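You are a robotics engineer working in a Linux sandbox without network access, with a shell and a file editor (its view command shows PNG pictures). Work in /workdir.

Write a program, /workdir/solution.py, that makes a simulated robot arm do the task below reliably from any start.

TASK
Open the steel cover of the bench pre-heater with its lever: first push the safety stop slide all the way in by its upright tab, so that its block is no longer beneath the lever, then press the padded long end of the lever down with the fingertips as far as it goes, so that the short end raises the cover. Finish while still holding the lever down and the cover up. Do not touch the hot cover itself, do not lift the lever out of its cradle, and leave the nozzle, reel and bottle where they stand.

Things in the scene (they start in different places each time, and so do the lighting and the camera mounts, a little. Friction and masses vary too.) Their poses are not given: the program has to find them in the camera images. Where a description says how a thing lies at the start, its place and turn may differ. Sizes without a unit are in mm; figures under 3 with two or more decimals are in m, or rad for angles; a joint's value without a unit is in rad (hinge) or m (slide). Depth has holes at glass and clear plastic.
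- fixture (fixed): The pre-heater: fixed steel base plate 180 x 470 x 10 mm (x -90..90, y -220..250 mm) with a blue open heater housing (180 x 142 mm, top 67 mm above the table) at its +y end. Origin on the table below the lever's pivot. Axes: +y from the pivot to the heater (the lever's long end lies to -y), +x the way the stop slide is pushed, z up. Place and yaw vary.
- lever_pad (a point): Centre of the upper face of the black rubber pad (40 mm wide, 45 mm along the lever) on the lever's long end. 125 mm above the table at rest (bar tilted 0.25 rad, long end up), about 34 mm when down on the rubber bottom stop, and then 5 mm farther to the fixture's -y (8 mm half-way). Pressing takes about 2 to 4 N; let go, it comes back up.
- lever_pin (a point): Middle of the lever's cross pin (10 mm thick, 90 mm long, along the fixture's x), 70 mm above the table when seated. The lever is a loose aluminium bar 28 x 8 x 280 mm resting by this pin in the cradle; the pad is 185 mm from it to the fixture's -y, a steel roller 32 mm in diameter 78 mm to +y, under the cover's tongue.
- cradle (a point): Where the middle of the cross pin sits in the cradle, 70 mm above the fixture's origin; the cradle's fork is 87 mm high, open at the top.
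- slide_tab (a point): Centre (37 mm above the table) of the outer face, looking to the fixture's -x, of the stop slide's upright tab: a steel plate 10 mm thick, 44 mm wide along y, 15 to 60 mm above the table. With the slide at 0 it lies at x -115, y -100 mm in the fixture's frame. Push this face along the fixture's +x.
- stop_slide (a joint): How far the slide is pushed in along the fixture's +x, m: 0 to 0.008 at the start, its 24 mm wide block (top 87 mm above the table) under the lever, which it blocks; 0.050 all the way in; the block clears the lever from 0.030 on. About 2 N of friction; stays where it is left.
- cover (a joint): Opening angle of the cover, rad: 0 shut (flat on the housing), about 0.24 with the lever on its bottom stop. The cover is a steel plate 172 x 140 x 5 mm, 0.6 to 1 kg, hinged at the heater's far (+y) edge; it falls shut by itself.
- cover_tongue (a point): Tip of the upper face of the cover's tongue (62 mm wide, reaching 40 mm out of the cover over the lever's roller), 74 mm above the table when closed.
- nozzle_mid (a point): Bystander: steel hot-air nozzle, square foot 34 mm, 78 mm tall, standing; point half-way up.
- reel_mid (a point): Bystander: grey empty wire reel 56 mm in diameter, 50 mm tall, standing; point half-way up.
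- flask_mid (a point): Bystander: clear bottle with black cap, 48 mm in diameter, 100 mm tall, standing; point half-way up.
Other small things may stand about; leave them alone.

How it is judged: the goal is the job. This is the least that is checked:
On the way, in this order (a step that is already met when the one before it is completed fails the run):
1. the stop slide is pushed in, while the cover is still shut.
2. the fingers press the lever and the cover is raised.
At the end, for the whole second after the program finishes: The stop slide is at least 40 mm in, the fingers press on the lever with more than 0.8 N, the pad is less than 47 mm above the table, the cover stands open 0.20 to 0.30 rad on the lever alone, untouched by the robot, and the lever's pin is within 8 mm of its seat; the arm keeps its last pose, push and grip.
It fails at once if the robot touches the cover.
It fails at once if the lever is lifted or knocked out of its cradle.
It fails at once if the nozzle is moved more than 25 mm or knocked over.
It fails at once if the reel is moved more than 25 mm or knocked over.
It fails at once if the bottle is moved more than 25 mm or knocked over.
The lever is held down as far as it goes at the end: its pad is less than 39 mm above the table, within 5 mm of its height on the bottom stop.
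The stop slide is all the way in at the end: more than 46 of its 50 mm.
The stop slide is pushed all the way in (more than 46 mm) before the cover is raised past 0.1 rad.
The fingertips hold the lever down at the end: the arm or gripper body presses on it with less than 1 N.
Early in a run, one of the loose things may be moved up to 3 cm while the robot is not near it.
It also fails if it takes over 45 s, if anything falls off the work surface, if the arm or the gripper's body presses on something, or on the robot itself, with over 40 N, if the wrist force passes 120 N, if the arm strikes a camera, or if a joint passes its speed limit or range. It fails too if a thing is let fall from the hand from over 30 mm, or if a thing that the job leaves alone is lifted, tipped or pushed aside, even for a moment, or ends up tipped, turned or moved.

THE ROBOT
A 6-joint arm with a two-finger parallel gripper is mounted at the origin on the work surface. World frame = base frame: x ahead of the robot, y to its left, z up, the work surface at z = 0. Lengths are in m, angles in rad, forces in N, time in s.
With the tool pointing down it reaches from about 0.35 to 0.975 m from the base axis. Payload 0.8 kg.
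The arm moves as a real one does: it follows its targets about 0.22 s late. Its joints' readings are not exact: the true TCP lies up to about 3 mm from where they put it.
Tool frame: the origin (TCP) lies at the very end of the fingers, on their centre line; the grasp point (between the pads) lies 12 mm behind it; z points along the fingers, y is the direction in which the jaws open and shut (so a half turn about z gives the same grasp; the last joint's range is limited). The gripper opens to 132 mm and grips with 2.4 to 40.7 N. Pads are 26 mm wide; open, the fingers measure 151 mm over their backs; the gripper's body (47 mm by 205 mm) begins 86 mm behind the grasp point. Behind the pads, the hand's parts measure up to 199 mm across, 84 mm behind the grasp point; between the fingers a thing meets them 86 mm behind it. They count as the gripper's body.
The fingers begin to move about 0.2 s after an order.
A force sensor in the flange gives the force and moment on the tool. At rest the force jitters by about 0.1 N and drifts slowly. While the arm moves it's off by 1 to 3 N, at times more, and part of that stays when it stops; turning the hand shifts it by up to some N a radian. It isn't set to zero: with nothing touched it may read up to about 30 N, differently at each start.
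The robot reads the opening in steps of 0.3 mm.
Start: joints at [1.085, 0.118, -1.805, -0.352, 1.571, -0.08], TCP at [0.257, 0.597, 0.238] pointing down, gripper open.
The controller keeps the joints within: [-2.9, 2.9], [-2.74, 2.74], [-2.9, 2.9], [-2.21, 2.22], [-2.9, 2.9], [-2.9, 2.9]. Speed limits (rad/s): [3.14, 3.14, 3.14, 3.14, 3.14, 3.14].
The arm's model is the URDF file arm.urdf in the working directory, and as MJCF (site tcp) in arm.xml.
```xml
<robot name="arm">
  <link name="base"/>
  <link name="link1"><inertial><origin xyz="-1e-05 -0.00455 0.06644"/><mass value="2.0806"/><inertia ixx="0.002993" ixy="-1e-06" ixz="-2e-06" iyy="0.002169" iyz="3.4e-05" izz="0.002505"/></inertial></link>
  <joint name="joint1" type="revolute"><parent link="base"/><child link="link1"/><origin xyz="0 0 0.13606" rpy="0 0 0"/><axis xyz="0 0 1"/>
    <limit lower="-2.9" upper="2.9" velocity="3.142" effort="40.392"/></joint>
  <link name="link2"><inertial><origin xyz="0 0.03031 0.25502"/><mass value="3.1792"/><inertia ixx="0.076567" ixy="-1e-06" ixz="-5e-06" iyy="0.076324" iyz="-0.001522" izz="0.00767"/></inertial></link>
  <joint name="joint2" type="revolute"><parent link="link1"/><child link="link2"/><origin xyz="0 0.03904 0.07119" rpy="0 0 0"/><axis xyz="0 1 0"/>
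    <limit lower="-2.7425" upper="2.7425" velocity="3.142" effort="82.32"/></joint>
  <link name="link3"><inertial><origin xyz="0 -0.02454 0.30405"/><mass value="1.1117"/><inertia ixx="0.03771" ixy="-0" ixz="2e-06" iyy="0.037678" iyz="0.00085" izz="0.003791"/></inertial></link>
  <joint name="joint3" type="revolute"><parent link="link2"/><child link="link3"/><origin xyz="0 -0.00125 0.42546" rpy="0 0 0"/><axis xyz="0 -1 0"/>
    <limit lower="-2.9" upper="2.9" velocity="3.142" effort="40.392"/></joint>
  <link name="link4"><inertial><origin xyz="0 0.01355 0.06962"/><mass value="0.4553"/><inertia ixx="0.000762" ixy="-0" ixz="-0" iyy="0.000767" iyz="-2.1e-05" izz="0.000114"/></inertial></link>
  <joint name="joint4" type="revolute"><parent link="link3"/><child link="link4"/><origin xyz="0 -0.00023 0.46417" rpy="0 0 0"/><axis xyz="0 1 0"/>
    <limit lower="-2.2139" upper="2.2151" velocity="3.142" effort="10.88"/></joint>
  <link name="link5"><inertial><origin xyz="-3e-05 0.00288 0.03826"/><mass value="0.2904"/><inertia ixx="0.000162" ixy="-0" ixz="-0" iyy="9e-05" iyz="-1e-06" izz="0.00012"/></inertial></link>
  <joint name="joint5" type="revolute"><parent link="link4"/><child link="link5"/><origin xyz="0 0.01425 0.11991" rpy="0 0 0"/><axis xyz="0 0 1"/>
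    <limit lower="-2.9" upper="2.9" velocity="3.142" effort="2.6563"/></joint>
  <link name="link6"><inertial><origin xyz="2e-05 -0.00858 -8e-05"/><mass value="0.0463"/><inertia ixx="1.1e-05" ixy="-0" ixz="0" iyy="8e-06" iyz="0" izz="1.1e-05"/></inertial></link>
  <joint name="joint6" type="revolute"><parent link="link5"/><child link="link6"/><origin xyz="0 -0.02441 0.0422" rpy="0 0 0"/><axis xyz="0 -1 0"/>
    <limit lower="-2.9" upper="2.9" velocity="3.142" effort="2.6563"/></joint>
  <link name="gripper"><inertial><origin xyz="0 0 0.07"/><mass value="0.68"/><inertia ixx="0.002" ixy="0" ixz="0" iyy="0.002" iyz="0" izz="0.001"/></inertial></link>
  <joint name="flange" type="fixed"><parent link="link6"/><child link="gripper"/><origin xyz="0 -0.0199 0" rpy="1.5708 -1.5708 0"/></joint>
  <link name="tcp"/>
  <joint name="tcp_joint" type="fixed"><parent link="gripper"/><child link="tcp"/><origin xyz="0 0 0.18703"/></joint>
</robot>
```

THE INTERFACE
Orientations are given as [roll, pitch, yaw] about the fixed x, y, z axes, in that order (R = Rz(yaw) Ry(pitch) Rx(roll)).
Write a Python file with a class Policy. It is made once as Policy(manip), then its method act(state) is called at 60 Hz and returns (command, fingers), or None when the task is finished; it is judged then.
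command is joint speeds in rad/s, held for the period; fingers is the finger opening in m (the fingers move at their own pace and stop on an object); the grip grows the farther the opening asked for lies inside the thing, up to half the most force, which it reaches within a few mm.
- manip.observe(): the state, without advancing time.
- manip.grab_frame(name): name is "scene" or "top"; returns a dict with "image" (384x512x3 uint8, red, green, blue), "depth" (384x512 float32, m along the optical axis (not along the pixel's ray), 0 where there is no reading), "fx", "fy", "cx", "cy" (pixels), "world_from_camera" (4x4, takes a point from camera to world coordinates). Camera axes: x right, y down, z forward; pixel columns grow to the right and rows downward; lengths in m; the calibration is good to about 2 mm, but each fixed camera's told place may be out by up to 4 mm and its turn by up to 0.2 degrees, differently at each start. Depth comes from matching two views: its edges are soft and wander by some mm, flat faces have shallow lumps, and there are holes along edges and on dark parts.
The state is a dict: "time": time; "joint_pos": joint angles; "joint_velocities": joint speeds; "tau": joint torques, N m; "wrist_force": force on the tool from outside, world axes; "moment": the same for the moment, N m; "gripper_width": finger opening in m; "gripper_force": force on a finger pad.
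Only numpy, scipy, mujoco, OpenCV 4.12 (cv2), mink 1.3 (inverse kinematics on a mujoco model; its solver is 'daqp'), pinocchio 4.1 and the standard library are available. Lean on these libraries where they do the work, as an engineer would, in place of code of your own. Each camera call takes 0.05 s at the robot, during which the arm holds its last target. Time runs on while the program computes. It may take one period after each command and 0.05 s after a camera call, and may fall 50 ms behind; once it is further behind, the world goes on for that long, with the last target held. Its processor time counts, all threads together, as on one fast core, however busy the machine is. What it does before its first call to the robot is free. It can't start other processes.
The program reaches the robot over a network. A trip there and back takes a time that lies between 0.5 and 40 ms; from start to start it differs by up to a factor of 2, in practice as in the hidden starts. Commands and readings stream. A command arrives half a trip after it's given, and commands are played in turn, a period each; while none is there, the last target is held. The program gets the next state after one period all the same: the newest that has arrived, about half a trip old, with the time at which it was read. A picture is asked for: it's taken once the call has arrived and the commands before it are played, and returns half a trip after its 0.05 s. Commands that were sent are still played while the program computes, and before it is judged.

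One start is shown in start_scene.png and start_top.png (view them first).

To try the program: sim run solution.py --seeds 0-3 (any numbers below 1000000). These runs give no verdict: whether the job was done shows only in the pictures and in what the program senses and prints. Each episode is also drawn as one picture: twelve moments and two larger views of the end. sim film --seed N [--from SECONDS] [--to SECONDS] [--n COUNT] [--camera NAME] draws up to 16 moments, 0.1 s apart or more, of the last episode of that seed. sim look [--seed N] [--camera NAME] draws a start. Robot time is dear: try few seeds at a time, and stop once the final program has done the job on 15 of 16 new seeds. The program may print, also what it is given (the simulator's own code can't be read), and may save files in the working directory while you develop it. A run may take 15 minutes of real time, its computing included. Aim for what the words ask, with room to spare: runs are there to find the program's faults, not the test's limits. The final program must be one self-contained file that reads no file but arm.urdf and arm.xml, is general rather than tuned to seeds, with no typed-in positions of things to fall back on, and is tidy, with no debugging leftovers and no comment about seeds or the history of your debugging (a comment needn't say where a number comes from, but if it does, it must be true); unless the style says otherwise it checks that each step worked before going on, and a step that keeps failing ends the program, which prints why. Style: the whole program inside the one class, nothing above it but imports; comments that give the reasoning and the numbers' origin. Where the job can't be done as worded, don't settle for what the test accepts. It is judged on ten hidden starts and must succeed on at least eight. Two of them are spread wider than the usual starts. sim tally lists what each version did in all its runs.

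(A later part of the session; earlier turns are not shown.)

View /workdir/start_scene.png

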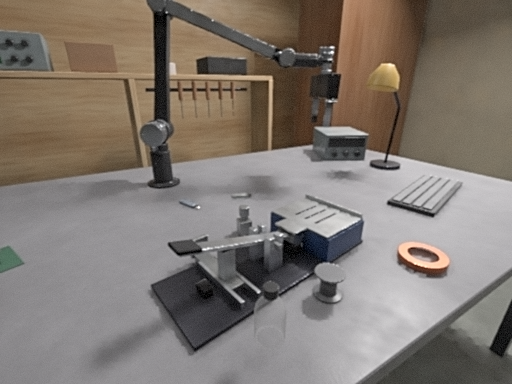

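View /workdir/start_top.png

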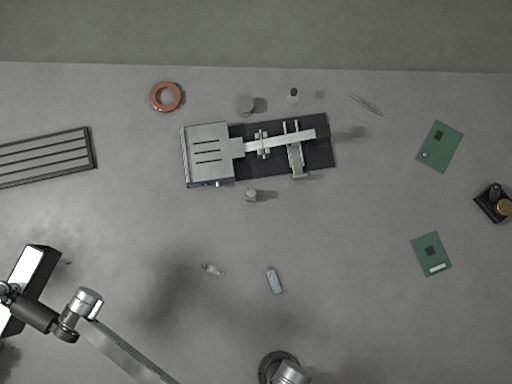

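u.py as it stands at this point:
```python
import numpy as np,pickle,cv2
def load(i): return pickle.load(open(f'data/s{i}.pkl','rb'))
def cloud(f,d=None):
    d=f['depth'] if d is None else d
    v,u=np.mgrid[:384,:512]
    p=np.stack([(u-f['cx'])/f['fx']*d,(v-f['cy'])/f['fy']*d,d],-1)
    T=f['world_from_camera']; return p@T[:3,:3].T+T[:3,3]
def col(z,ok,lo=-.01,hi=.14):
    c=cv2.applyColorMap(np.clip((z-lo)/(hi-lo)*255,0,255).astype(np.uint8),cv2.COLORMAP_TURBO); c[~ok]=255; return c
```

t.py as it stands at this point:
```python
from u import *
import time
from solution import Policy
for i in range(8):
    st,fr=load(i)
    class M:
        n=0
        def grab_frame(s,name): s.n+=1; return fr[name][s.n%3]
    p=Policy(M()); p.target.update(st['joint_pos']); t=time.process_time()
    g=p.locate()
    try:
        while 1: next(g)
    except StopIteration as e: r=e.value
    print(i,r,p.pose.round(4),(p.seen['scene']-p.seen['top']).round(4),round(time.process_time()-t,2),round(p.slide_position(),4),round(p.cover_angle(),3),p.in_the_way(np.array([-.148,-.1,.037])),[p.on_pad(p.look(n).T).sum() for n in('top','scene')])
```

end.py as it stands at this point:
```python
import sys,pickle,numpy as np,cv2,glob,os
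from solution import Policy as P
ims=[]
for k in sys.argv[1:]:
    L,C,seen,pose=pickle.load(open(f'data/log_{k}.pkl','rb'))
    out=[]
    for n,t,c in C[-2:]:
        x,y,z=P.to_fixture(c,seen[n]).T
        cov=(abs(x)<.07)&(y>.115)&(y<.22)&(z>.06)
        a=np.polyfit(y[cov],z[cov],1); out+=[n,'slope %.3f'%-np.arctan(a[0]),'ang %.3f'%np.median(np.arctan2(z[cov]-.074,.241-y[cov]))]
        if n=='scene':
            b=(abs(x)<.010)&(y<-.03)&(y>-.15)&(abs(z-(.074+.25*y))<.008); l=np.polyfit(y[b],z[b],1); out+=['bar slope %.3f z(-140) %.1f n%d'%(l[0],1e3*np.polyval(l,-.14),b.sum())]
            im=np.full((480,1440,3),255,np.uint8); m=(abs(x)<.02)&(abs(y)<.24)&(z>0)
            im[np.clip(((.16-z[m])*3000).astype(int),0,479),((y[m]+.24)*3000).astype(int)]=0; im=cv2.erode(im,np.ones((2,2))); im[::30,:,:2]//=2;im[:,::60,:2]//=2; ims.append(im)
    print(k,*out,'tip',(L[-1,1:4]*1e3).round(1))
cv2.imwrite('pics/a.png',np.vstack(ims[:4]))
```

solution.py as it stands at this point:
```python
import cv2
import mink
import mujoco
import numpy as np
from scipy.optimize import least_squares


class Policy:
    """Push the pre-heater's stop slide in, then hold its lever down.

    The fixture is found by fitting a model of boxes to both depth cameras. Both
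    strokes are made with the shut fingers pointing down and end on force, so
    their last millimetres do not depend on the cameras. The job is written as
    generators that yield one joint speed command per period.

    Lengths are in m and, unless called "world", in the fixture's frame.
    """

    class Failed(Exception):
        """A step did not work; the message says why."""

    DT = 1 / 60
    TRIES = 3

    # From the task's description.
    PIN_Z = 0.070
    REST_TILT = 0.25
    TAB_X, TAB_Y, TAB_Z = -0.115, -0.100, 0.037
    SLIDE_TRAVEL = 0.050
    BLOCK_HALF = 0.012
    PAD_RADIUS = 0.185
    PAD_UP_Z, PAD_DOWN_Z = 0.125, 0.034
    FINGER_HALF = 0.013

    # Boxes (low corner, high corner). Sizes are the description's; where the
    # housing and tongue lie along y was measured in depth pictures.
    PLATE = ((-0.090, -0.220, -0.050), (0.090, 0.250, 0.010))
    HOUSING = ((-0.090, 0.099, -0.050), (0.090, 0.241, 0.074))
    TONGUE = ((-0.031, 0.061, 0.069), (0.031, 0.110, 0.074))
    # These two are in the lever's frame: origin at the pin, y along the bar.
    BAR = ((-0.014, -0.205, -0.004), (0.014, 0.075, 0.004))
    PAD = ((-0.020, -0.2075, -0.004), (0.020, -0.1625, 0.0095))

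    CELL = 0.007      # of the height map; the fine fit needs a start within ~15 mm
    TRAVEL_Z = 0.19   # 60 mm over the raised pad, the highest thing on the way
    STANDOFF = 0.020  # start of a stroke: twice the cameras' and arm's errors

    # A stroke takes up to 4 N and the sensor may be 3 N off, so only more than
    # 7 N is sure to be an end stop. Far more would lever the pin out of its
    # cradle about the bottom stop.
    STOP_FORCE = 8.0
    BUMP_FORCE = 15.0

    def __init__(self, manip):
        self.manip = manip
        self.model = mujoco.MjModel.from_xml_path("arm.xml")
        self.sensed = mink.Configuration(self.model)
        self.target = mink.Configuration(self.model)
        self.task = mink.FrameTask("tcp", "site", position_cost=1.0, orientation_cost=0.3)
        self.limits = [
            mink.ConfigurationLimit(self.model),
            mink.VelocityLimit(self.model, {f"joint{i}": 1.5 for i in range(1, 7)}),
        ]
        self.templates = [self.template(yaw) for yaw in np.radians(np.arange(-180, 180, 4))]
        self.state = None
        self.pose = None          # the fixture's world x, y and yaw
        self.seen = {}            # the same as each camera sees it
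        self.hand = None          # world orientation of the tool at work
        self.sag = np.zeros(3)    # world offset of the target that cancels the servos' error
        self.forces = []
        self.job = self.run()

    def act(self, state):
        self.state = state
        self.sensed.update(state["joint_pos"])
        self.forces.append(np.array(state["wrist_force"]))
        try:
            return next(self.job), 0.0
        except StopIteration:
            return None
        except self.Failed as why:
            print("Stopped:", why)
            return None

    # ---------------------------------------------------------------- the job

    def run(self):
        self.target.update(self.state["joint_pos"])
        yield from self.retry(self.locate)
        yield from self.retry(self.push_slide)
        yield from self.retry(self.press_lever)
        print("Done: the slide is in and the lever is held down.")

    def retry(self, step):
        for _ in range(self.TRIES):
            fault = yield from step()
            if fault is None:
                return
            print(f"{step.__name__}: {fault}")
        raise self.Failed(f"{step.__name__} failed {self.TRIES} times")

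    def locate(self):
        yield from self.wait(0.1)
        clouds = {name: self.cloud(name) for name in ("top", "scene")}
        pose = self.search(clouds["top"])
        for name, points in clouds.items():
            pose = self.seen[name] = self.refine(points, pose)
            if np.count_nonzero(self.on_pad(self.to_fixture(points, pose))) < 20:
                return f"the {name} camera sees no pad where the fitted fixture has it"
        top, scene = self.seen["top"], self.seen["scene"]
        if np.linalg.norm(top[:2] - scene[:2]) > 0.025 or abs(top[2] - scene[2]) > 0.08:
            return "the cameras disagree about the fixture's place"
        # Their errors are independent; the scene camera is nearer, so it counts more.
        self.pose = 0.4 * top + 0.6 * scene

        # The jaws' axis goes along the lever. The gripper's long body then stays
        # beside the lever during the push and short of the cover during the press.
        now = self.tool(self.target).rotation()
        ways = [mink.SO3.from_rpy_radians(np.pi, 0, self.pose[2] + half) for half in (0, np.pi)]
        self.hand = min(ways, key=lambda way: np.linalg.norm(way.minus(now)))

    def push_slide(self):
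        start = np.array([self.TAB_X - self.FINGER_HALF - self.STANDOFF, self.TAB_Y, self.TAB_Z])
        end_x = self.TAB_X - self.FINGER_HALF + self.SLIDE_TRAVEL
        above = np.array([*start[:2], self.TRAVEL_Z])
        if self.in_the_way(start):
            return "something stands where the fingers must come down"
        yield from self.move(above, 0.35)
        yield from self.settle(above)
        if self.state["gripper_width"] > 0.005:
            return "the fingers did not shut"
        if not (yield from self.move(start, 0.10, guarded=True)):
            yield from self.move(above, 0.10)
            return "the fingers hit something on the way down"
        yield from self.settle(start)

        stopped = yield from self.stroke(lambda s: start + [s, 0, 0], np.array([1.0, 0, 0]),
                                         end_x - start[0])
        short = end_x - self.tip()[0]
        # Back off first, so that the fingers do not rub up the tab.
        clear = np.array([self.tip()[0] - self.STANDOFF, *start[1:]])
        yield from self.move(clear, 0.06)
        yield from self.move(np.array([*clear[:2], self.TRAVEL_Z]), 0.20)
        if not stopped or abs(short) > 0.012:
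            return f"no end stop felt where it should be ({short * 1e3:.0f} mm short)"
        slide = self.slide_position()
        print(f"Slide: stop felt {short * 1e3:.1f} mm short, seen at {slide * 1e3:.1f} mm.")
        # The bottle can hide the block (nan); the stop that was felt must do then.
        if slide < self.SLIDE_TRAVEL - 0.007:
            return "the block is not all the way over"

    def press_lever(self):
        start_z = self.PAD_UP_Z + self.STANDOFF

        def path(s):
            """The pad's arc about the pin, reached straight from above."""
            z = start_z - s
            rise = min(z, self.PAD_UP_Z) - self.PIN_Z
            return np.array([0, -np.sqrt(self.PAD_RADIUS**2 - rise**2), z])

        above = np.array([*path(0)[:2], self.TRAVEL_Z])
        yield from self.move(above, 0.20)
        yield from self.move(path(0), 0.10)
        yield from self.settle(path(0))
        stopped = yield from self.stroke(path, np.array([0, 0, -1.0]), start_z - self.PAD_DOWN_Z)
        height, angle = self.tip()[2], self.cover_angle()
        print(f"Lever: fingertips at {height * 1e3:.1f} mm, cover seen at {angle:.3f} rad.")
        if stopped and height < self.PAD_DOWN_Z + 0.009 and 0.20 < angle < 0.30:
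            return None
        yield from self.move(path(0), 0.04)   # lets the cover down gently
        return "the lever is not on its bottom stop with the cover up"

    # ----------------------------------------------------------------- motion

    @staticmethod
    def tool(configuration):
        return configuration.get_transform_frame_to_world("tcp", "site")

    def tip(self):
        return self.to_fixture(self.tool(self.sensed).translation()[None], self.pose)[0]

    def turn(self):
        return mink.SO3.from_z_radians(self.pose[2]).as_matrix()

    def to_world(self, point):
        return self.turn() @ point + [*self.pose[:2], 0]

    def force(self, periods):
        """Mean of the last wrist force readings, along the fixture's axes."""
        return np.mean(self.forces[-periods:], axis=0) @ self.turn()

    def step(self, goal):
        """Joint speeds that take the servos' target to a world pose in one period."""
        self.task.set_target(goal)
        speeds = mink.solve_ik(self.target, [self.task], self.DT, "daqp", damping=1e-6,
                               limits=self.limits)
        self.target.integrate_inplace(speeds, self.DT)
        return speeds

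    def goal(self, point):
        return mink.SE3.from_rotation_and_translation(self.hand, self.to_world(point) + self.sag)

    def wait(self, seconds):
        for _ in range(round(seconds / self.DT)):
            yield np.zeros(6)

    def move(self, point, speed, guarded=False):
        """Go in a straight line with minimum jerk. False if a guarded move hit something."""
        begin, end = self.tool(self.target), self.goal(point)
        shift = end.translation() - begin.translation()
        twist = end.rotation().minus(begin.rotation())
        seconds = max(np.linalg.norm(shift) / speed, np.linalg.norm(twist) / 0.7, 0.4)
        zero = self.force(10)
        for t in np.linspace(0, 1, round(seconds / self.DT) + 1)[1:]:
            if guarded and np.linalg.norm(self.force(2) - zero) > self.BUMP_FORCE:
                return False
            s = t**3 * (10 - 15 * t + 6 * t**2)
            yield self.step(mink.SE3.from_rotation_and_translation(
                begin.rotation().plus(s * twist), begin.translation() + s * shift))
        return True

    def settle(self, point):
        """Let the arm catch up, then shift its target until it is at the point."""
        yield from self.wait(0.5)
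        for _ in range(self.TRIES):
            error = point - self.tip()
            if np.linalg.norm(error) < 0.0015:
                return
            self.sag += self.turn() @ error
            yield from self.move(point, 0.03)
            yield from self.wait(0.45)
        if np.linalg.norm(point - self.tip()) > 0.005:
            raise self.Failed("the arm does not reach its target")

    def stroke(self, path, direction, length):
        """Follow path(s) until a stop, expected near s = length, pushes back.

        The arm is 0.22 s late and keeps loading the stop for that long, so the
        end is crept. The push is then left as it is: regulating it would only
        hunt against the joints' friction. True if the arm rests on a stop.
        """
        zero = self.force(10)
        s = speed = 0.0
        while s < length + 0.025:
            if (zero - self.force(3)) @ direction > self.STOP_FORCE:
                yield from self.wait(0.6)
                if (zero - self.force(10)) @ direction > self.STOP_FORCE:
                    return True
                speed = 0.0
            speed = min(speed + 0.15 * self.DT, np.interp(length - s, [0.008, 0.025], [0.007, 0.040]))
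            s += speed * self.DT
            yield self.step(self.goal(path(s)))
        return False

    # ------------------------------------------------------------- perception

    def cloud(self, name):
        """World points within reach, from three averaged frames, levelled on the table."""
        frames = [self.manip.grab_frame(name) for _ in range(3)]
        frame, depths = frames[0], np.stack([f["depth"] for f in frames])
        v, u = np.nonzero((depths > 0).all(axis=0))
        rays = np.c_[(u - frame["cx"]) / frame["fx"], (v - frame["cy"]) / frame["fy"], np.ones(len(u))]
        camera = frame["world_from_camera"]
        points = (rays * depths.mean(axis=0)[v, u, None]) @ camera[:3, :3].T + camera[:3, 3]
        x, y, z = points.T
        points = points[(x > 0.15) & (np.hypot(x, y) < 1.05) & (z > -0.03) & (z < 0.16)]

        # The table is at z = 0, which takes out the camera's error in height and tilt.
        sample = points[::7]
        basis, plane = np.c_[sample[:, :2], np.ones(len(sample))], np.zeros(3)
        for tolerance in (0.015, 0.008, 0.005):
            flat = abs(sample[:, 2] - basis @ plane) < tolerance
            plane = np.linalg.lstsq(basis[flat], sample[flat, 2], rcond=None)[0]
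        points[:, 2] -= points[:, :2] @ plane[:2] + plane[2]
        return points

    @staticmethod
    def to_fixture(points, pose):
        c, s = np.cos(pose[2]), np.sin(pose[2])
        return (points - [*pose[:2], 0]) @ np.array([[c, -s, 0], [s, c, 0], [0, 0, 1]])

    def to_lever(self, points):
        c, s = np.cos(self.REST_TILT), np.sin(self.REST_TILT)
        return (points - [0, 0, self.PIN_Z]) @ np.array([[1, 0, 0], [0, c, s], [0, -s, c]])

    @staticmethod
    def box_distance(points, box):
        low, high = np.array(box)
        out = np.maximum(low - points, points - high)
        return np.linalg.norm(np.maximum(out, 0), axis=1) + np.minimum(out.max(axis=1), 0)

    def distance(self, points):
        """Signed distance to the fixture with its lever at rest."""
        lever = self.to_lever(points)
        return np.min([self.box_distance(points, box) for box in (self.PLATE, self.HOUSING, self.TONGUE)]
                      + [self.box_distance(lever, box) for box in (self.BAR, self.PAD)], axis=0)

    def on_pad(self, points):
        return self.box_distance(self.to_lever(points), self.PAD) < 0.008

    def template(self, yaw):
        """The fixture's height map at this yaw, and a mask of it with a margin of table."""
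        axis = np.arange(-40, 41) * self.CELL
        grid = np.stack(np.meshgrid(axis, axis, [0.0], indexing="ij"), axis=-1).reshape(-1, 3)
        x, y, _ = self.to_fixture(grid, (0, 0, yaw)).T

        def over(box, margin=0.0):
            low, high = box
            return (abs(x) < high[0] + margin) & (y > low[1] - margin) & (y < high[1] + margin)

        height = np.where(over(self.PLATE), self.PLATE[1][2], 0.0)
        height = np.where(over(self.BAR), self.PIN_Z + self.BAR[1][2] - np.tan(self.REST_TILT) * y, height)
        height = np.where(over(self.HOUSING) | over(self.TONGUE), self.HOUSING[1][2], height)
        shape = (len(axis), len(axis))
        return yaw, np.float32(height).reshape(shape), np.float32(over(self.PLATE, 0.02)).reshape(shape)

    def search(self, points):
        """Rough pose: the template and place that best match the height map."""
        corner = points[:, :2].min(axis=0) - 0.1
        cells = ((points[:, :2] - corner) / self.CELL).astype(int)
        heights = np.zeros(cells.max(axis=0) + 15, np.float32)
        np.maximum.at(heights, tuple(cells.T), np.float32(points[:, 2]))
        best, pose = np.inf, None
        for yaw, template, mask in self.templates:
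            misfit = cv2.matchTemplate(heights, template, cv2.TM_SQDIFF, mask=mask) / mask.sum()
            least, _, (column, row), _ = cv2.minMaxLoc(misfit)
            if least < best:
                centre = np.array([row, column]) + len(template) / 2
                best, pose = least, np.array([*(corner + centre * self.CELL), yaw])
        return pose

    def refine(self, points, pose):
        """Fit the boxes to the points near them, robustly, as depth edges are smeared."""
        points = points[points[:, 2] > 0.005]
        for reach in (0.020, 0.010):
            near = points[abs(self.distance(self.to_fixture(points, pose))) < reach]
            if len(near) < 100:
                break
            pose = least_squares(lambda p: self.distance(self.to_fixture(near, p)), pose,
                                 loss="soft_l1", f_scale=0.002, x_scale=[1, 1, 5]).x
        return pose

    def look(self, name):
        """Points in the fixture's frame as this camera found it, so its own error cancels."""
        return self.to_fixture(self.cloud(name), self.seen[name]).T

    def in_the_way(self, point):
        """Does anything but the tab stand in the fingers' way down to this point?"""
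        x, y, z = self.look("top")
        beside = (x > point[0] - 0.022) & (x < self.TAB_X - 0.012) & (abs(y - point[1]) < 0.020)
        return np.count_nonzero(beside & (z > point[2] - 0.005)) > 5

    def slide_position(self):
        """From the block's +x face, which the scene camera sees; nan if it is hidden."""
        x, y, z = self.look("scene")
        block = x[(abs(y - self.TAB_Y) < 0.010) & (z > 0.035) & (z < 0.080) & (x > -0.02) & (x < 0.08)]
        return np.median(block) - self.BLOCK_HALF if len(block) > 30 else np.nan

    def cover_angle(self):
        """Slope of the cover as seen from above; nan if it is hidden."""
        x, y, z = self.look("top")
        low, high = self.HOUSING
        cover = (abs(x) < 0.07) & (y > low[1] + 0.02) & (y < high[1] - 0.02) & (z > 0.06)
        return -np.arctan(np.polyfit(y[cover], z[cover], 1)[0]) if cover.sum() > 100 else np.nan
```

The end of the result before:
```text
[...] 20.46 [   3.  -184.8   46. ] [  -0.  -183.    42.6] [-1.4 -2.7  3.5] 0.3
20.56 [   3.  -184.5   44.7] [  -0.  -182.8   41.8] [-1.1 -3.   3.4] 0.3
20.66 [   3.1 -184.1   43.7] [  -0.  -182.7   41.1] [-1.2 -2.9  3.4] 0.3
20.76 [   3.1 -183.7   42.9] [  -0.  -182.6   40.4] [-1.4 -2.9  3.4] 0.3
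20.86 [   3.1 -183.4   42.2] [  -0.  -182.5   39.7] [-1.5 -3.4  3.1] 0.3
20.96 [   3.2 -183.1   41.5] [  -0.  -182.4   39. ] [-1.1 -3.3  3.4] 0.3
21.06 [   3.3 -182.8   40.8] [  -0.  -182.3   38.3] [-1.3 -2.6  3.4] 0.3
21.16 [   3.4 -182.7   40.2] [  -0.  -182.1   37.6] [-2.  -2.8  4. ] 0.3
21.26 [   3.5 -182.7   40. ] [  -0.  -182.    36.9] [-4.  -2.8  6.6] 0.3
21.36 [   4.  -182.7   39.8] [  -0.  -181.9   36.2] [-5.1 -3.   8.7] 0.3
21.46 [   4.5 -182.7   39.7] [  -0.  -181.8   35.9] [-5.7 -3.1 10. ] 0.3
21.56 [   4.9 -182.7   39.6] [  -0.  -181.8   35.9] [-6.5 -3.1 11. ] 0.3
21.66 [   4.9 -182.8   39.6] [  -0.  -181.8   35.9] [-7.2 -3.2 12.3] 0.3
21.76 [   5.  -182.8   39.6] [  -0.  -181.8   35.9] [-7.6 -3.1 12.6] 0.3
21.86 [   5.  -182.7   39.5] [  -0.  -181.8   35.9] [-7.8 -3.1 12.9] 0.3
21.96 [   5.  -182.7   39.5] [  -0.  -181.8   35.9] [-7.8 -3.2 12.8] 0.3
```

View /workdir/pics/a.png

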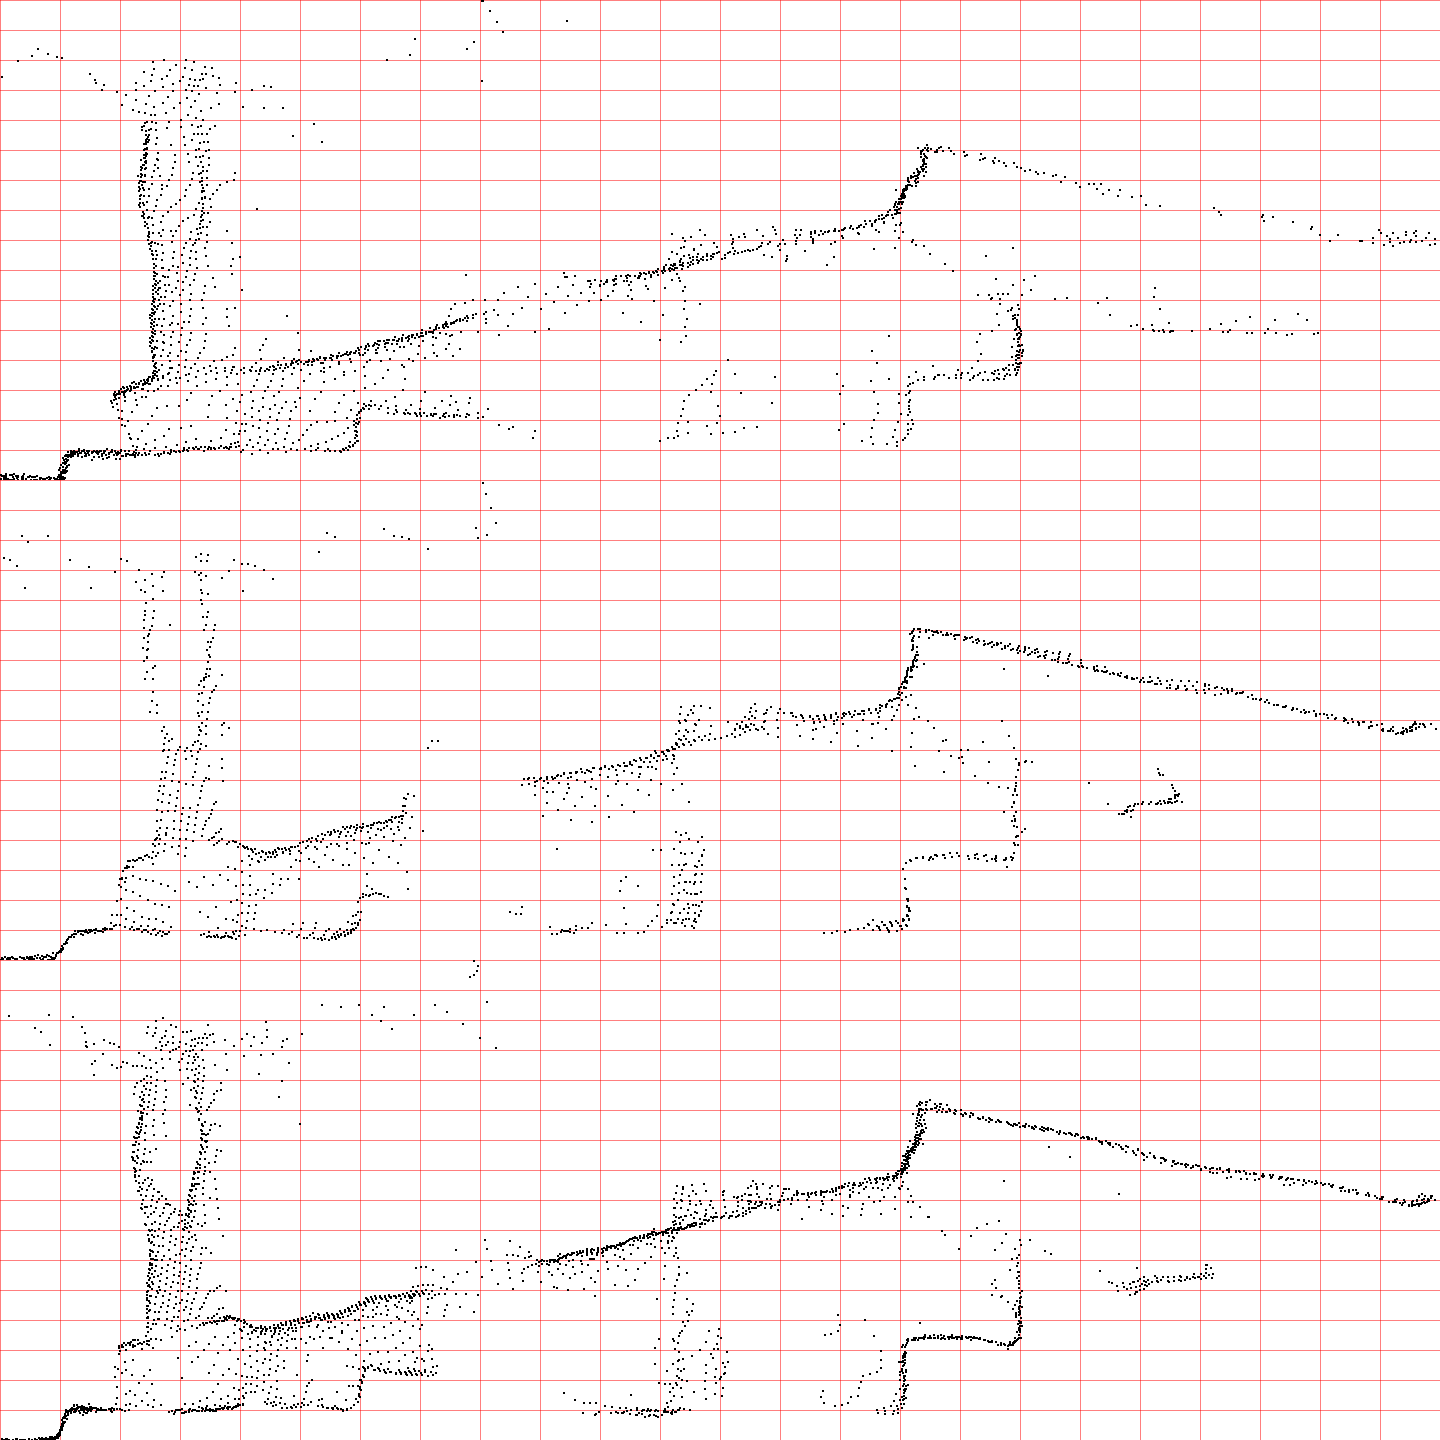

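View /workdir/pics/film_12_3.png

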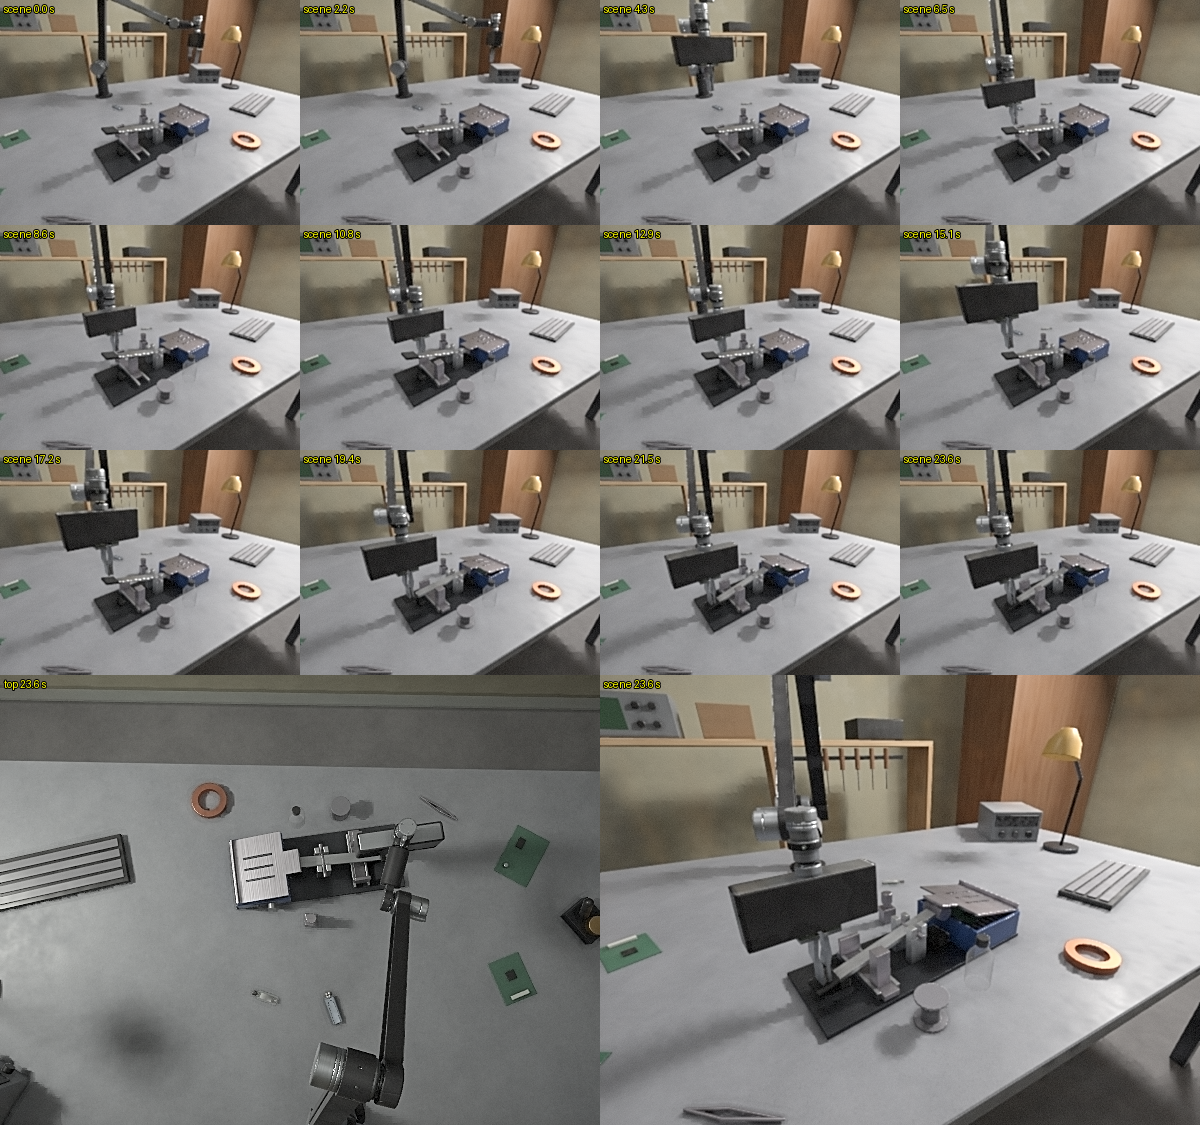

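```bash
cd /workdir; python3 - <<'E'
s=open('solution.py').read()
def r(a,b):
    global s
    assert s.count(a)==1,a
    s=s.replace(a,b)
r('''    # Boxes (low corner, high corner). Sizes are the description's; where the
    # housing and tongue lie along y was measured in depth pictures.
''','''    # Boxes (low corner, high corner), the grounded ones continued below the table.
    # Sizes are the description's; where the housing, the tongue and the hinge lie
    # along y was measured in depth pictures.
    HINGE_Y = 0.230
''')
r("# start of a stroke: twice the cameras' and arm's errors","# start of a stroke: about twice the cameras' and arm's error")
r('''    # A stroke takes up to 4 N and the sensor may be 3 N off, so only more than
    # 7 N is sure to be an end stop. Far more would lever the pin out of its
    # cradle about the bottom stop.
    STOP_FORCE = 8.0
    BUMP_FORCE = 15.0
''','''    # The fingers' start and end of the push. They work at the tab's mid height.
    PUSH_START = np.array([TAB_X - FINGER_HALF - STANDOFF, TAB_Y, TAB_Z])
    PUSH_END_X = TAB_X - FINGER_HALF + SLIDE_TRAVEL

    # A stroke takes up to 4 N and the sensor may be 3 N off, so an end stop must
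    # push back with more than 7 N. Far more would tip the lever about its bottom
    # stop and lift the pin out of the cradle.
    STOP_FORCE = 8.0
    BUMP_FORCE = 12.0   # in free motion: well over the sensor's error, far under the limits
''')
r('''            if np.count_nonzero(self.on_pad(self.to_fixture(points, pose))) < 20:
                return f"the {name} camera sees no pad where the fitted fixture has it"
''','''            if np.count_nonzero(self.on_long_end(self.to_fixture(points, pose))) < 50:
                return f"the {name} camera sees no lever where the fitted fixture has it"
''')
r('''        self.pose = 0.4 * top + 0.6 * scene
''','''        self.pose = 0.4 * top + 0.6 * scene
        if self.in_the_way():
            return "something stands where the fingers must come down before the tab"
''')
r('''        start = np.array([self.TAB_X - self.FINGER_HALF - self.STANDOFF, self.TAB_Y, self.TAB_Z])
        end_x = self.TAB_X - self.FINGER_HALF + self.SLIDE_TRAVEL
''','''        start = self.PUSH_START
''')
r('''        if self.in_the_way(start):
            return "something stands where the fingers must come down"
''','')
r('''                                         end_x - start[0])
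        short = end_x - self.tip()[0]
''','''                                         self.PUSH_END_X - start[0])
        miss = self.tip()[0] - self.PUSH_END_X
''')
r('''        yield from self.move(clear, 0.06)
''','''        yield from self.move(clear, 0.06)
        yield from self.wait(0.3)
''')
r('''        if not stopped or abs(short) > 0.012:
            return f"no end stop felt where it should be ({short * 1e3:.0f} mm short)"
        slide = self.slide_position()
        print(f"Slide: stop felt {short * 1e3:.1f} mm short, seen at {slide * 1e3:.1f} mm.")
        # The bottle can hide the block (nan); the stop that was felt must do then.
        if slide < self.SLIDE_TRAVEL - 0.007:
            return "the block is not all the way over"
''','''        # 12 mm allows for the cameras' and the arm's errors together.
        if not stopped or abs(miss) > 0.012:
            return f"no end stop felt where it should be (fingers {miss * 1e3:+.0f} mm from there)"
        # A bystander can hide the block (nan); the stop that was felt must do then.
        slide = self.slide_position()
        if slide < self.SLIDE_TRAVEL - 0.005:
            return f"the slide is seen only {slide * 1e3:.0f} mm in"
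        print(f"Slide on its end stop, seen {slide * 1e3:.1f} mm in.")
''')
r('''        print(f"Lever: fingertips at {height * 1e3:.1f} mm, cover seen at {angle:.3f} rad.")
        if stopped and height < self.PAD_DOWN_Z + 0.009 and 0.20 < angle < 0.30:
            return None
        yield from self.move(path(0), 0.04)   # lets the cover down gently
        return "the lever is not on its bottom stop with the cover up"
''','''        found = f"fingertips at {height * 1e3:.1f} mm, cover seen at {angle:.3f} rad"
        # The fingertips' edge rests on the tilted pad above its centre; with the arm's
        # error they read about 6 mm high. The cover should be at 0.24 rad, and lumps in
        # the depth picture put that reading out by some hundredths.
        if stopped and height < self.PAD_DOWN_Z + 0.012 and abs(angle - 0.24) < 0.07:
            print(f"Lever on its bottom stop: {found}.")
            return None
        yield from self.move(path(0), 0.04)   # lets the cover down gently
        return f"the lever is not on its bottom stop with the cover up ({found})"
''')
r('''        """Let the arm catch up, then shift its target until it is at the point."""''',
'''        """Let the arm catch up, then shift its target until it is at the point.

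        The servos leave up to a centimetre of error. Joint friction makes corrections
        under about 2.5 mm pointless.
        """''')
r("< 0.0015:","< 0.0025:")
r("self.tip()) > 0.005:","self.tip()) > 0.008:")
r('''    def on_pad(self, points):
        return self.box_distance(self.to_lever(points), self.PAD) < 0.008
''','''    def on_long_end(self, points):
        return (self.box_distance(self.to_lever(points), self.BAR) < 0.008) & (points[:, 1] < -0.05)
''')
r("        points = points[points[:, 2] > 0.005]\n","        points = points[points[:, 2] > 0.005]   # half the plate's height: drops the table\n")
a=s.index("    def in_the_way");b=s.index("    def slide_position")
s=s[:a]+'''    def in_the_way(self):
        """Does anything stand where the fingers come down? The tab's smeared edge is left out."""
        x, y, z = self.look("top")
        column = (x > self.PUSH_START[0] - 0.025) & (x < self.TAB_X - 0.018) & (abs(y - self.TAB_Y) < 0.025)
        return np.count_nonzero(column & (z > self.TAB_Z - 0.005)) > 10

'''+s[b:]
a=s.index("    def cover_angle")
s=s[:a]+'''    def cover_angle(self):
        """From the height of the cover's front half, seen from above; nan if it is hidden."""
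        x, y, z = self.look("top")
        front = (abs(x) < 0.07) & (y > 0.115) & (y < 0.165) & (z > 0.06)
        angles = np.arctan2(z[front] - self.HOUSING[1][2], self.HINGE_Y - y[front])
        return np.median(angles) if len(angles) > 50 else np.nan
'''
open('solution.py','w').write(s)
E
cat > t.py <<'E'
from u import *
import glob,mink
from solution import Policy
np.set_printoptions(suppress=True,precision=4,linewidth=200)
rng=np.random.default_rng(0)
p=Policy(None)
for f in glob.glob('data/log*'):
    L,C,p.seen,pose=pickle.load(open(f,'rb')); 
    a=[]
    for c in [c for c in C if c[0]=='top']: p.cloud=lambda n:c[2]; a.append(p.cover_angle())
    print(f,np.array(a))
for i in range(8):
    st,fr=load(i); res=[]
    for k in range(2):
        W=np.eye(4)
        if k:
            a=rng.uniform(-.7,.7); W[:2,:2]=[[np.cos(a),-np.sin(a)],[np.sin(a),np.cos(a)]]; W[:2,3]=res[0][:2]-W[:2,:2]@res[0][:2]+rng.uniform(-.1,.1,2)
        class M:
            n=0
            def grab_frame(s,name): s.n+=1; f=dict(fr[name][s.n%3]); f['world_from_camera']=W@f['world_from_camera']; return f
        p=Policy(M()); p.target.update(st['joint_pos']); g=p.locate()
        try:
            while 1: next(g)
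        except StopIteration as e: r=e.value
        res.append(p.pose)
    print(i,r,res[1],res[1]-[*(W[:2,:2]@res[0][:2]+W[:2,3]),res[0][2]+a],[int(p.on_long_end(p.look(n).T).sum()) for n in('top','scene')])
# reach
for pose in ([.47,.05,0],[.48,.2,.6],[.48,-.05,-.6],[.75,.2,.6],[.75,-.1,-.6]):
    p.pose=np.array(pose); p.target.update(st['joint_pos']); p.forces=[np.zeros(3)]
    now=p.tool(p.target).rotation(); p.hand=min([mink.SO3.from_rpy_radians(np.pi,0,pose[2]+h) for h in(0,np.pi)],key=lambda w:np.linalg.norm(w.minus(now)))
    for pt in([*p.PUSH_START[:2],.19],p.PUSH_START,[0,-.18,.19],[0,-.18,.03]):
        v=np.array(list(p.move(np.array(pt),.35))); print(pose,p.target.q,abs(v).max().round(2),np.linalg.norm(p.tool(p.target).translation()-p.to_world(np.array(pt))).round(4))
E
OMP_NUM_THREADS=1 python3 t.py
```

```text
data/log_0.5845.pkl [ 0.0039 -0.0014  0.2334  0.2362]
data/log_0.6312.pkl [-0.0046 -0.0072  0.2307]
data/log_0.5367.pkl [0.0017 0.0019 0.2384 0.2333]
data/log_0.6603.pkl [-0.0104 -0.0124  0.224   0.2266]
0 None [ 0.5809 -0.0776  0.0461] [0.     0.     0.0006] [405, 692]
1 None [ 0.6001  0.2329 -0.3211] [ 0.0001 -0.     -0.0002] [391, 301]
2 None [0.6264 0.1506 0.0469] [-0.0002 -0.     -0.001 ] [368, 339]
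3 None [ 0.7216 -0.042   0.7679] [-0.0002 -0.0001 -0.001 ] [382, 628]
4 None [0.5199 0.125  0.3921] [0.0001 0.     0.0002] [390, 515]
5 None [ 0.608   0.0957 -0.4543] [ 0.0006 -0.0002  0.0041] [408, 336]
6 None [ 0.6383 -0.0285 -0.2297] [ 0.     -0.0001 -0.    ] [394, 692]
7 None [ 0.6344  0.1715 -0.5593] [ 0. -0.  0.] [379, 386]
[0.47, 0.05, 0] [-0.3137 -0.7672 -2.5379 -0.1999  1.5708 -0.3137] 1.5 0.0
[0.47, 0.05, 0] [-0.3164 -0.4406 -2.7549 -0.7258  1.5722 -0.3164] 1.5 0.0075
[0.47, 0.05, 0] [-0.3763 -0.2273 -2.2446 -0.4465  1.5708 -0.3763] 1.47 0.0
[0.47, 0.05, 0] [-0.3763  0.098  -2.3929 -0.9201  1.5708 -0.3763] 1.5 0.0
[0.48, 0.2, 0.6] [-0.0433 -0.4401 -2.3878 -0.3769  1.5708 -0.6433] 1.46 0.0
[0.48, 0.2, 0.6] [-0.0433 -0.0931 -2.5602 -0.8962  1.5708 -0.6433] 1.5 0.0
[0.48, 0.2, 0.6] [-0.0006  0.0146 -2.0289 -0.4727  1.5708 -0.6006] 1.5 0.0
[0.48, 0.2, 0.6] [-0.0006  0.2848 -2.1542 -0.8682  1.5708 -0.6006] 1.5 0.0
[0.48, -0.05, -0.6] [-0.0845 -0.8352 -2.561  -0.1473  1.4492 -2.4664] 1.5 0.0471
[0.48, -0.05, -0.6] [-0.3342 -0.5362 -2.8056 -0.6887  1.5721 -2.8758] 1.5 0.0054
[0.48, -0.05, -0.6] [-0.4963 -0.3902 -2.3574 -0.3912  1.496  -2.9   ] 1.31 0.029
[0.48, -0.05, -0.6] [-0.4963 -0.0297 -2.5265 -0.9208  1.496  -2.9   ] 1.5 0.029
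[0.75, 0.2, 0.6] [-0.0262  0.2415 -1.7725 -0.4431  1.5708 -0.6262] 1.16 0.0
[0.75, 0.2, 0.6] [-0.0262  0.4531 -1.8827 -0.765   1.5708 -0.6262] 1.4 0.0
[0.75, 0.2, 0.6] [-0.0004  0.6137 -1.2494 -0.2923  1.5708 -0.6004] 1.5 0.0
[0.75, 0.2, 0.6] [-0.0004  0.7763 -1.362  -0.5675  1.5708 -0.6004] 1.15 0.0
[0.75, -0.1, -0.6] [-0.245   0.0067 -2.0368 -0.4727  1.5559 -2.7495] 1.5 0.0058
[0.75, -0.1, -0.6] [-0.261   0.2624 -2.162  -0.8536  1.5708 -2.8026] 1.5 0.0
[0.75, -0.1, -0.6] [-0.4218  0.2636 -1.7446 -0.4367  1.5496 -2.9   ] 1.24 0.0082
[0.75, -0.1, -0.6] [-0.4218  0.4831 -1.8562 -0.7678  1.5496 -2.9   ] 1.39 0.0082
```

```bash
cd /workdir; python3 - <<'E'
s=open('solution.py').read()
a=s.index("\n        # The jaws' axis goes");b=s.index("    def push_slide")
s=s[:a]+'''        self.hand = self.choose_hand()

    def choose_hand(self):
        """Tool down with the jaws' axis along the lever.

        The gripper's long body then stays beside the lever during the push and short
        of the cover during the press. Of the two half turns, take the one that keeps
        the last joint nearer the middle of its range.
        """
        facing = self.target.q
        facing[0], facing[5] = np.arctan2(self.pose[1], self.pose[0]), 0.0
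        neutral = self.tool(mink.Configuration(self.model, facing)).rotation()
        ways = [mink.SO3.from_rpy_radians(np.pi, 0, self.pose[2] + half) for half in (0, np.pi)]
        return min(ways, key=lambda way: np.linalg.norm(way.minus(neutral)))

'''+s[b:]
s=s.replace("facing = self.target.q\n","facing = self.target.q.copy()\n")
s=s.replace('f"joint{i}": 1.5 for i in range(1, 7)}),','f"joint{i}": 2.0 for i in range(1, 7)}),   # of 3.14 rad/s').replace("self.move(above, 0.35)","self.move(above, 0.30)")
open('solution.py','w').write(s)
E
cat > t2.py <<'E'
from u import *
from solution import Policy
np.set_printoptions(suppress=True,precision=3,linewidth=200)
st,_=load(0); p=Policy(None)
for pose in ([.47,.05,0],[.48,.2,.7],[.48,-.05,-.7],[.5,.25,-.7],[.78,.2,.7],[.78,-.1,-.7]):
    p.pose=np.array(pose); p.target.update(st['joint_pos']); p.forces=[np.zeros(3)]; p.hand=p.choose_hand()
    for pt,sp in(([*p.PUSH_START[:2],.19],.3),(p.PUSH_START,.1),([-.1,-.1,.19],.2),([0,-.18,.19],.2),([0,-.18,.03],.1)):
        v=np.array(list(p.move(np.array(pt),sp))); print(pose,p.target.q,abs(v).max().round(2),np.linalg.norm(p.tool(p.target).translation()-p.to_world(np.array(pt))).round(4))
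E
python3 t2.py; cat solution.py wrap.txt > dev.py; rm data/log*; sim run dev.py --seeds 4-7 | grep -v drawn; python3 end.py $(ls data | grep log | sed 's/log_//;s/.pkl//')
```

```text
[0.47, 0.05, 0] [-0.314 -0.767 -2.538 -0.2    1.571 -0.314] 1.52 0.0
[0.47, 0.05, 0] [-0.314 -0.402 -2.765 -0.792  1.571 -0.314] 0.75 0.0
[0.47, 0.05, 0] [-0.274 -0.584 -2.463 -0.308  1.571 -0.274] 1.15 0.0
[0.47, 0.05, 0] [-0.376 -0.227 -2.245 -0.446  1.571 -0.376] 1.06 0.0
[0.47, 0.05, 0] [-0.376  0.098 -2.393 -0.92   1.571 -0.376] 0.56 0.0
[0.48, 0.2, 0.7] [-0.055 -0.388 -2.357 -0.398  1.571 -0.755] 1.24 0.0
[0.48, 0.2, 0.7] [-0.055 -0.05  -2.522 -0.901  1.571 -0.755] 0.62 0.0
[0.48, 0.2, 0.7] [ 0.016 -0.272 -2.278 -0.435  1.571 -0.684] 1.1 0.0
[0.48, 0.2, 0.7] [ 0.018  0.05  -1.992 -0.471  1.571 -0.682] 0.95 0.0
[0.48, 0.2, 0.7] [ 0.018  0.313 -2.115 -0.857  1.571 -0.682] 0.45 0.0
[0.48, -0.05, -0.7] [-0.274 -0.86  -2.568 -0.137  1.571  0.426] 1.19 0.0
[0.48, -0.05, -0.7] [-0.274 -0.511 -2.813 -0.732  1.571  0.426] 0.75 0.0
[0.48, -0.05, -0.7] [-0.332 -0.692 -2.51  -0.247  1.571  0.368] 1.16 0.0
[0.48, -0.05, -0.7] [-0.603 -0.46  -2.399 -0.368  1.571  0.097] 0.81 0.0
[0.48, -0.05, -0.7] [-0.603 -0.086 -2.578 -0.922  1.571  0.097] 0.66 0.0
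[0.5, 0.25, -0.7] [ 0.571 -0.427 -2.38  -0.382  1.571  1.271] 0.97 0.0
[0.5, 0.25, -0.7] [ 0.571 -0.082 -2.551 -0.898  1.571  1.271] 0.64 0.0
[0.5, 0.25, -0.7] [ 0.465 -0.392 -2.359 -0.396  1.571  1.165] 1.19 0.0
[0.5, 0.25, -0.7] [ 0.155 -0.491 -2.416 -0.354  1.571  0.855] 0.92 0.0
[0.5, 0.25, -0.7] [ 0.155 -0.111 -2.6   -0.918  1.571  0.855] 0.67 0.0
[0.78, 0.2, 0.7] [-0.032  0.342 -1.642 -0.414  1.571 -0.732] 0.96 0.0
[0.78, 0.2, 0.7] [-0.032  0.537 -1.75  -0.716  1.571 -0.732] 0.37 0.0
[0.78, 0.2, 0.7] [ 0.009  0.426 -1.528 -0.383  1.571 -0.691] 0.78 0.0
[0.78, 0.2, 0.7] [ 0.012  0.725 -1.072 -0.227  1.571 -0.688] 1.34 0.0
[0.78, 0.2, 0.7] [ 0.012  0.872 -1.192 -0.493  1.571 -0.688] 0.31 0.0
[0.78, -0.1, -0.7] [-0.219  0.07  -1.971 -0.47   1.571  0.481] 1.07 0.0
[0.78, -0.1, -0.7] [-0.219  0.314 -2.09  -0.833  1.571  0.481] 0.45 0.0
[0.78, -0.1, -0.7] [-0.254  0.162 -1.868 -0.459  1.571  0.446] 0.88 0.0
[0.78, -0.1, -0.7] [-0.417  0.285 -1.717 -0.432  1.571  0.283] 0.49 0.0
[0.78, -0.1, -0.7] [-0.417  0.501 -1.828 -0.758  1.571  0.283] 0.38 0.0
seed 4: ran (22.98 s, 1.06 s of it while the program computed)
  peaks (forces smoothed over 0.04 s; joint_speed as a share of its limit): {'wrist_N': 16.49, 'joint_speed': 0.38}
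  printed:
    Slide on its end stop, seen 50.3 mm in.
    Lever on its bottom stop: fingertips at 38.8 mm, cover seen at 0.214 rad.
    Done: the slide is in and the lever is held down.
    key 0.6131 pose [ 0.6134  0.0785 -0.1071] diff [ 0.0004 -0.0024 -0.0015] sag [-0.0096  0.0017 -0.0138]
seed 5: ran (23.27 s, 0.82 s of it while the program computed)
  peaks (forces smoothed over 0.04 s; joint_speed as a share of its limit): {'wrist_N': 18.58, 'joint_speed': 0.41}
  printed:
    Slide on its end stop, seen 51.2 mm in.
    Lever on its bottom stop: fingertips at 39.6 mm, cover seen at 0.230 rad.
    Done: the slide is in and the lever is held down.
    key 0.5358 pose [ 0.5352  0.0876 -0.0023] diff [-0.0009 -0.0023  0.0074] sag [-0.0096  0.0021 -0.0135]
seed 6: ran (23.09 s, 1.12 s of it while the program computed)
  peaks (forces smoothed over 0.04 s; joint_speed as a share of its limit): {'wrist_N': 14.83, 'joint_speed': 0.37}
  printed:
    Slide on its end stop, seen 50.5 mm in.
    Lever on its bottom stop: fingertips at 39.9 mm, cover seen at 0.233 rad.
    Done: the slide is in and the lever is held down.
    key 0.6553 pose [0.6536 0.0655 0.0507] diff [-0.0028  0.0013 -0.0027] sag [-0.0093  0.002  -0.0143]
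seed 7: ran (22.35 s, 0.92 s of it while the program computed)
  peaks (forces smoothed over 0.04 s; joint_speed as a share of its limit): {'wrist_N': 16.64, 'joint_speed': 0.36}
  printed:
    Slide on its end stop, seen 51.6 mm in.
    Lever on its bottom stop: fingertips at 39.3 mm, cover seen at 0.244 rad.
    Done: the slide is in and the lever is held down.
    key 0.6023 pose [ 0.6005  0.1415 -0.0319] diff [-0.003  -0.0002 -0.0111] sag [-0.0097  0.0012 -0.0138]
4 run
0.5358 scene slope 0.230 ang 0.209 bar slope 0.247 z(-140) 39.1 n97 top slope 0.214 ang 0.206 tip [   2.4 -183.    39.6]
0.6023 scene slope 0.227 ang 0.210 bar slope 0.267 z(-140) 38.1 n135 top slope 0.226 ang 0.212 tip [   2.2 -182.9   39.3]
0.6131 scene slope 0.217 ang 0.208 bar slope 0.255 z(-140) 38.4 n168 top slope 0.196 ang 0.191 tip [   1.6 -183.7   38.8]
0.6553 scene slope 0.204 ang 0.220 bar slope 0.245 z(-140) 40.3 n241 top slope 0.201 ang 0.205 tip [   2.3 -183.6   39.9]
```

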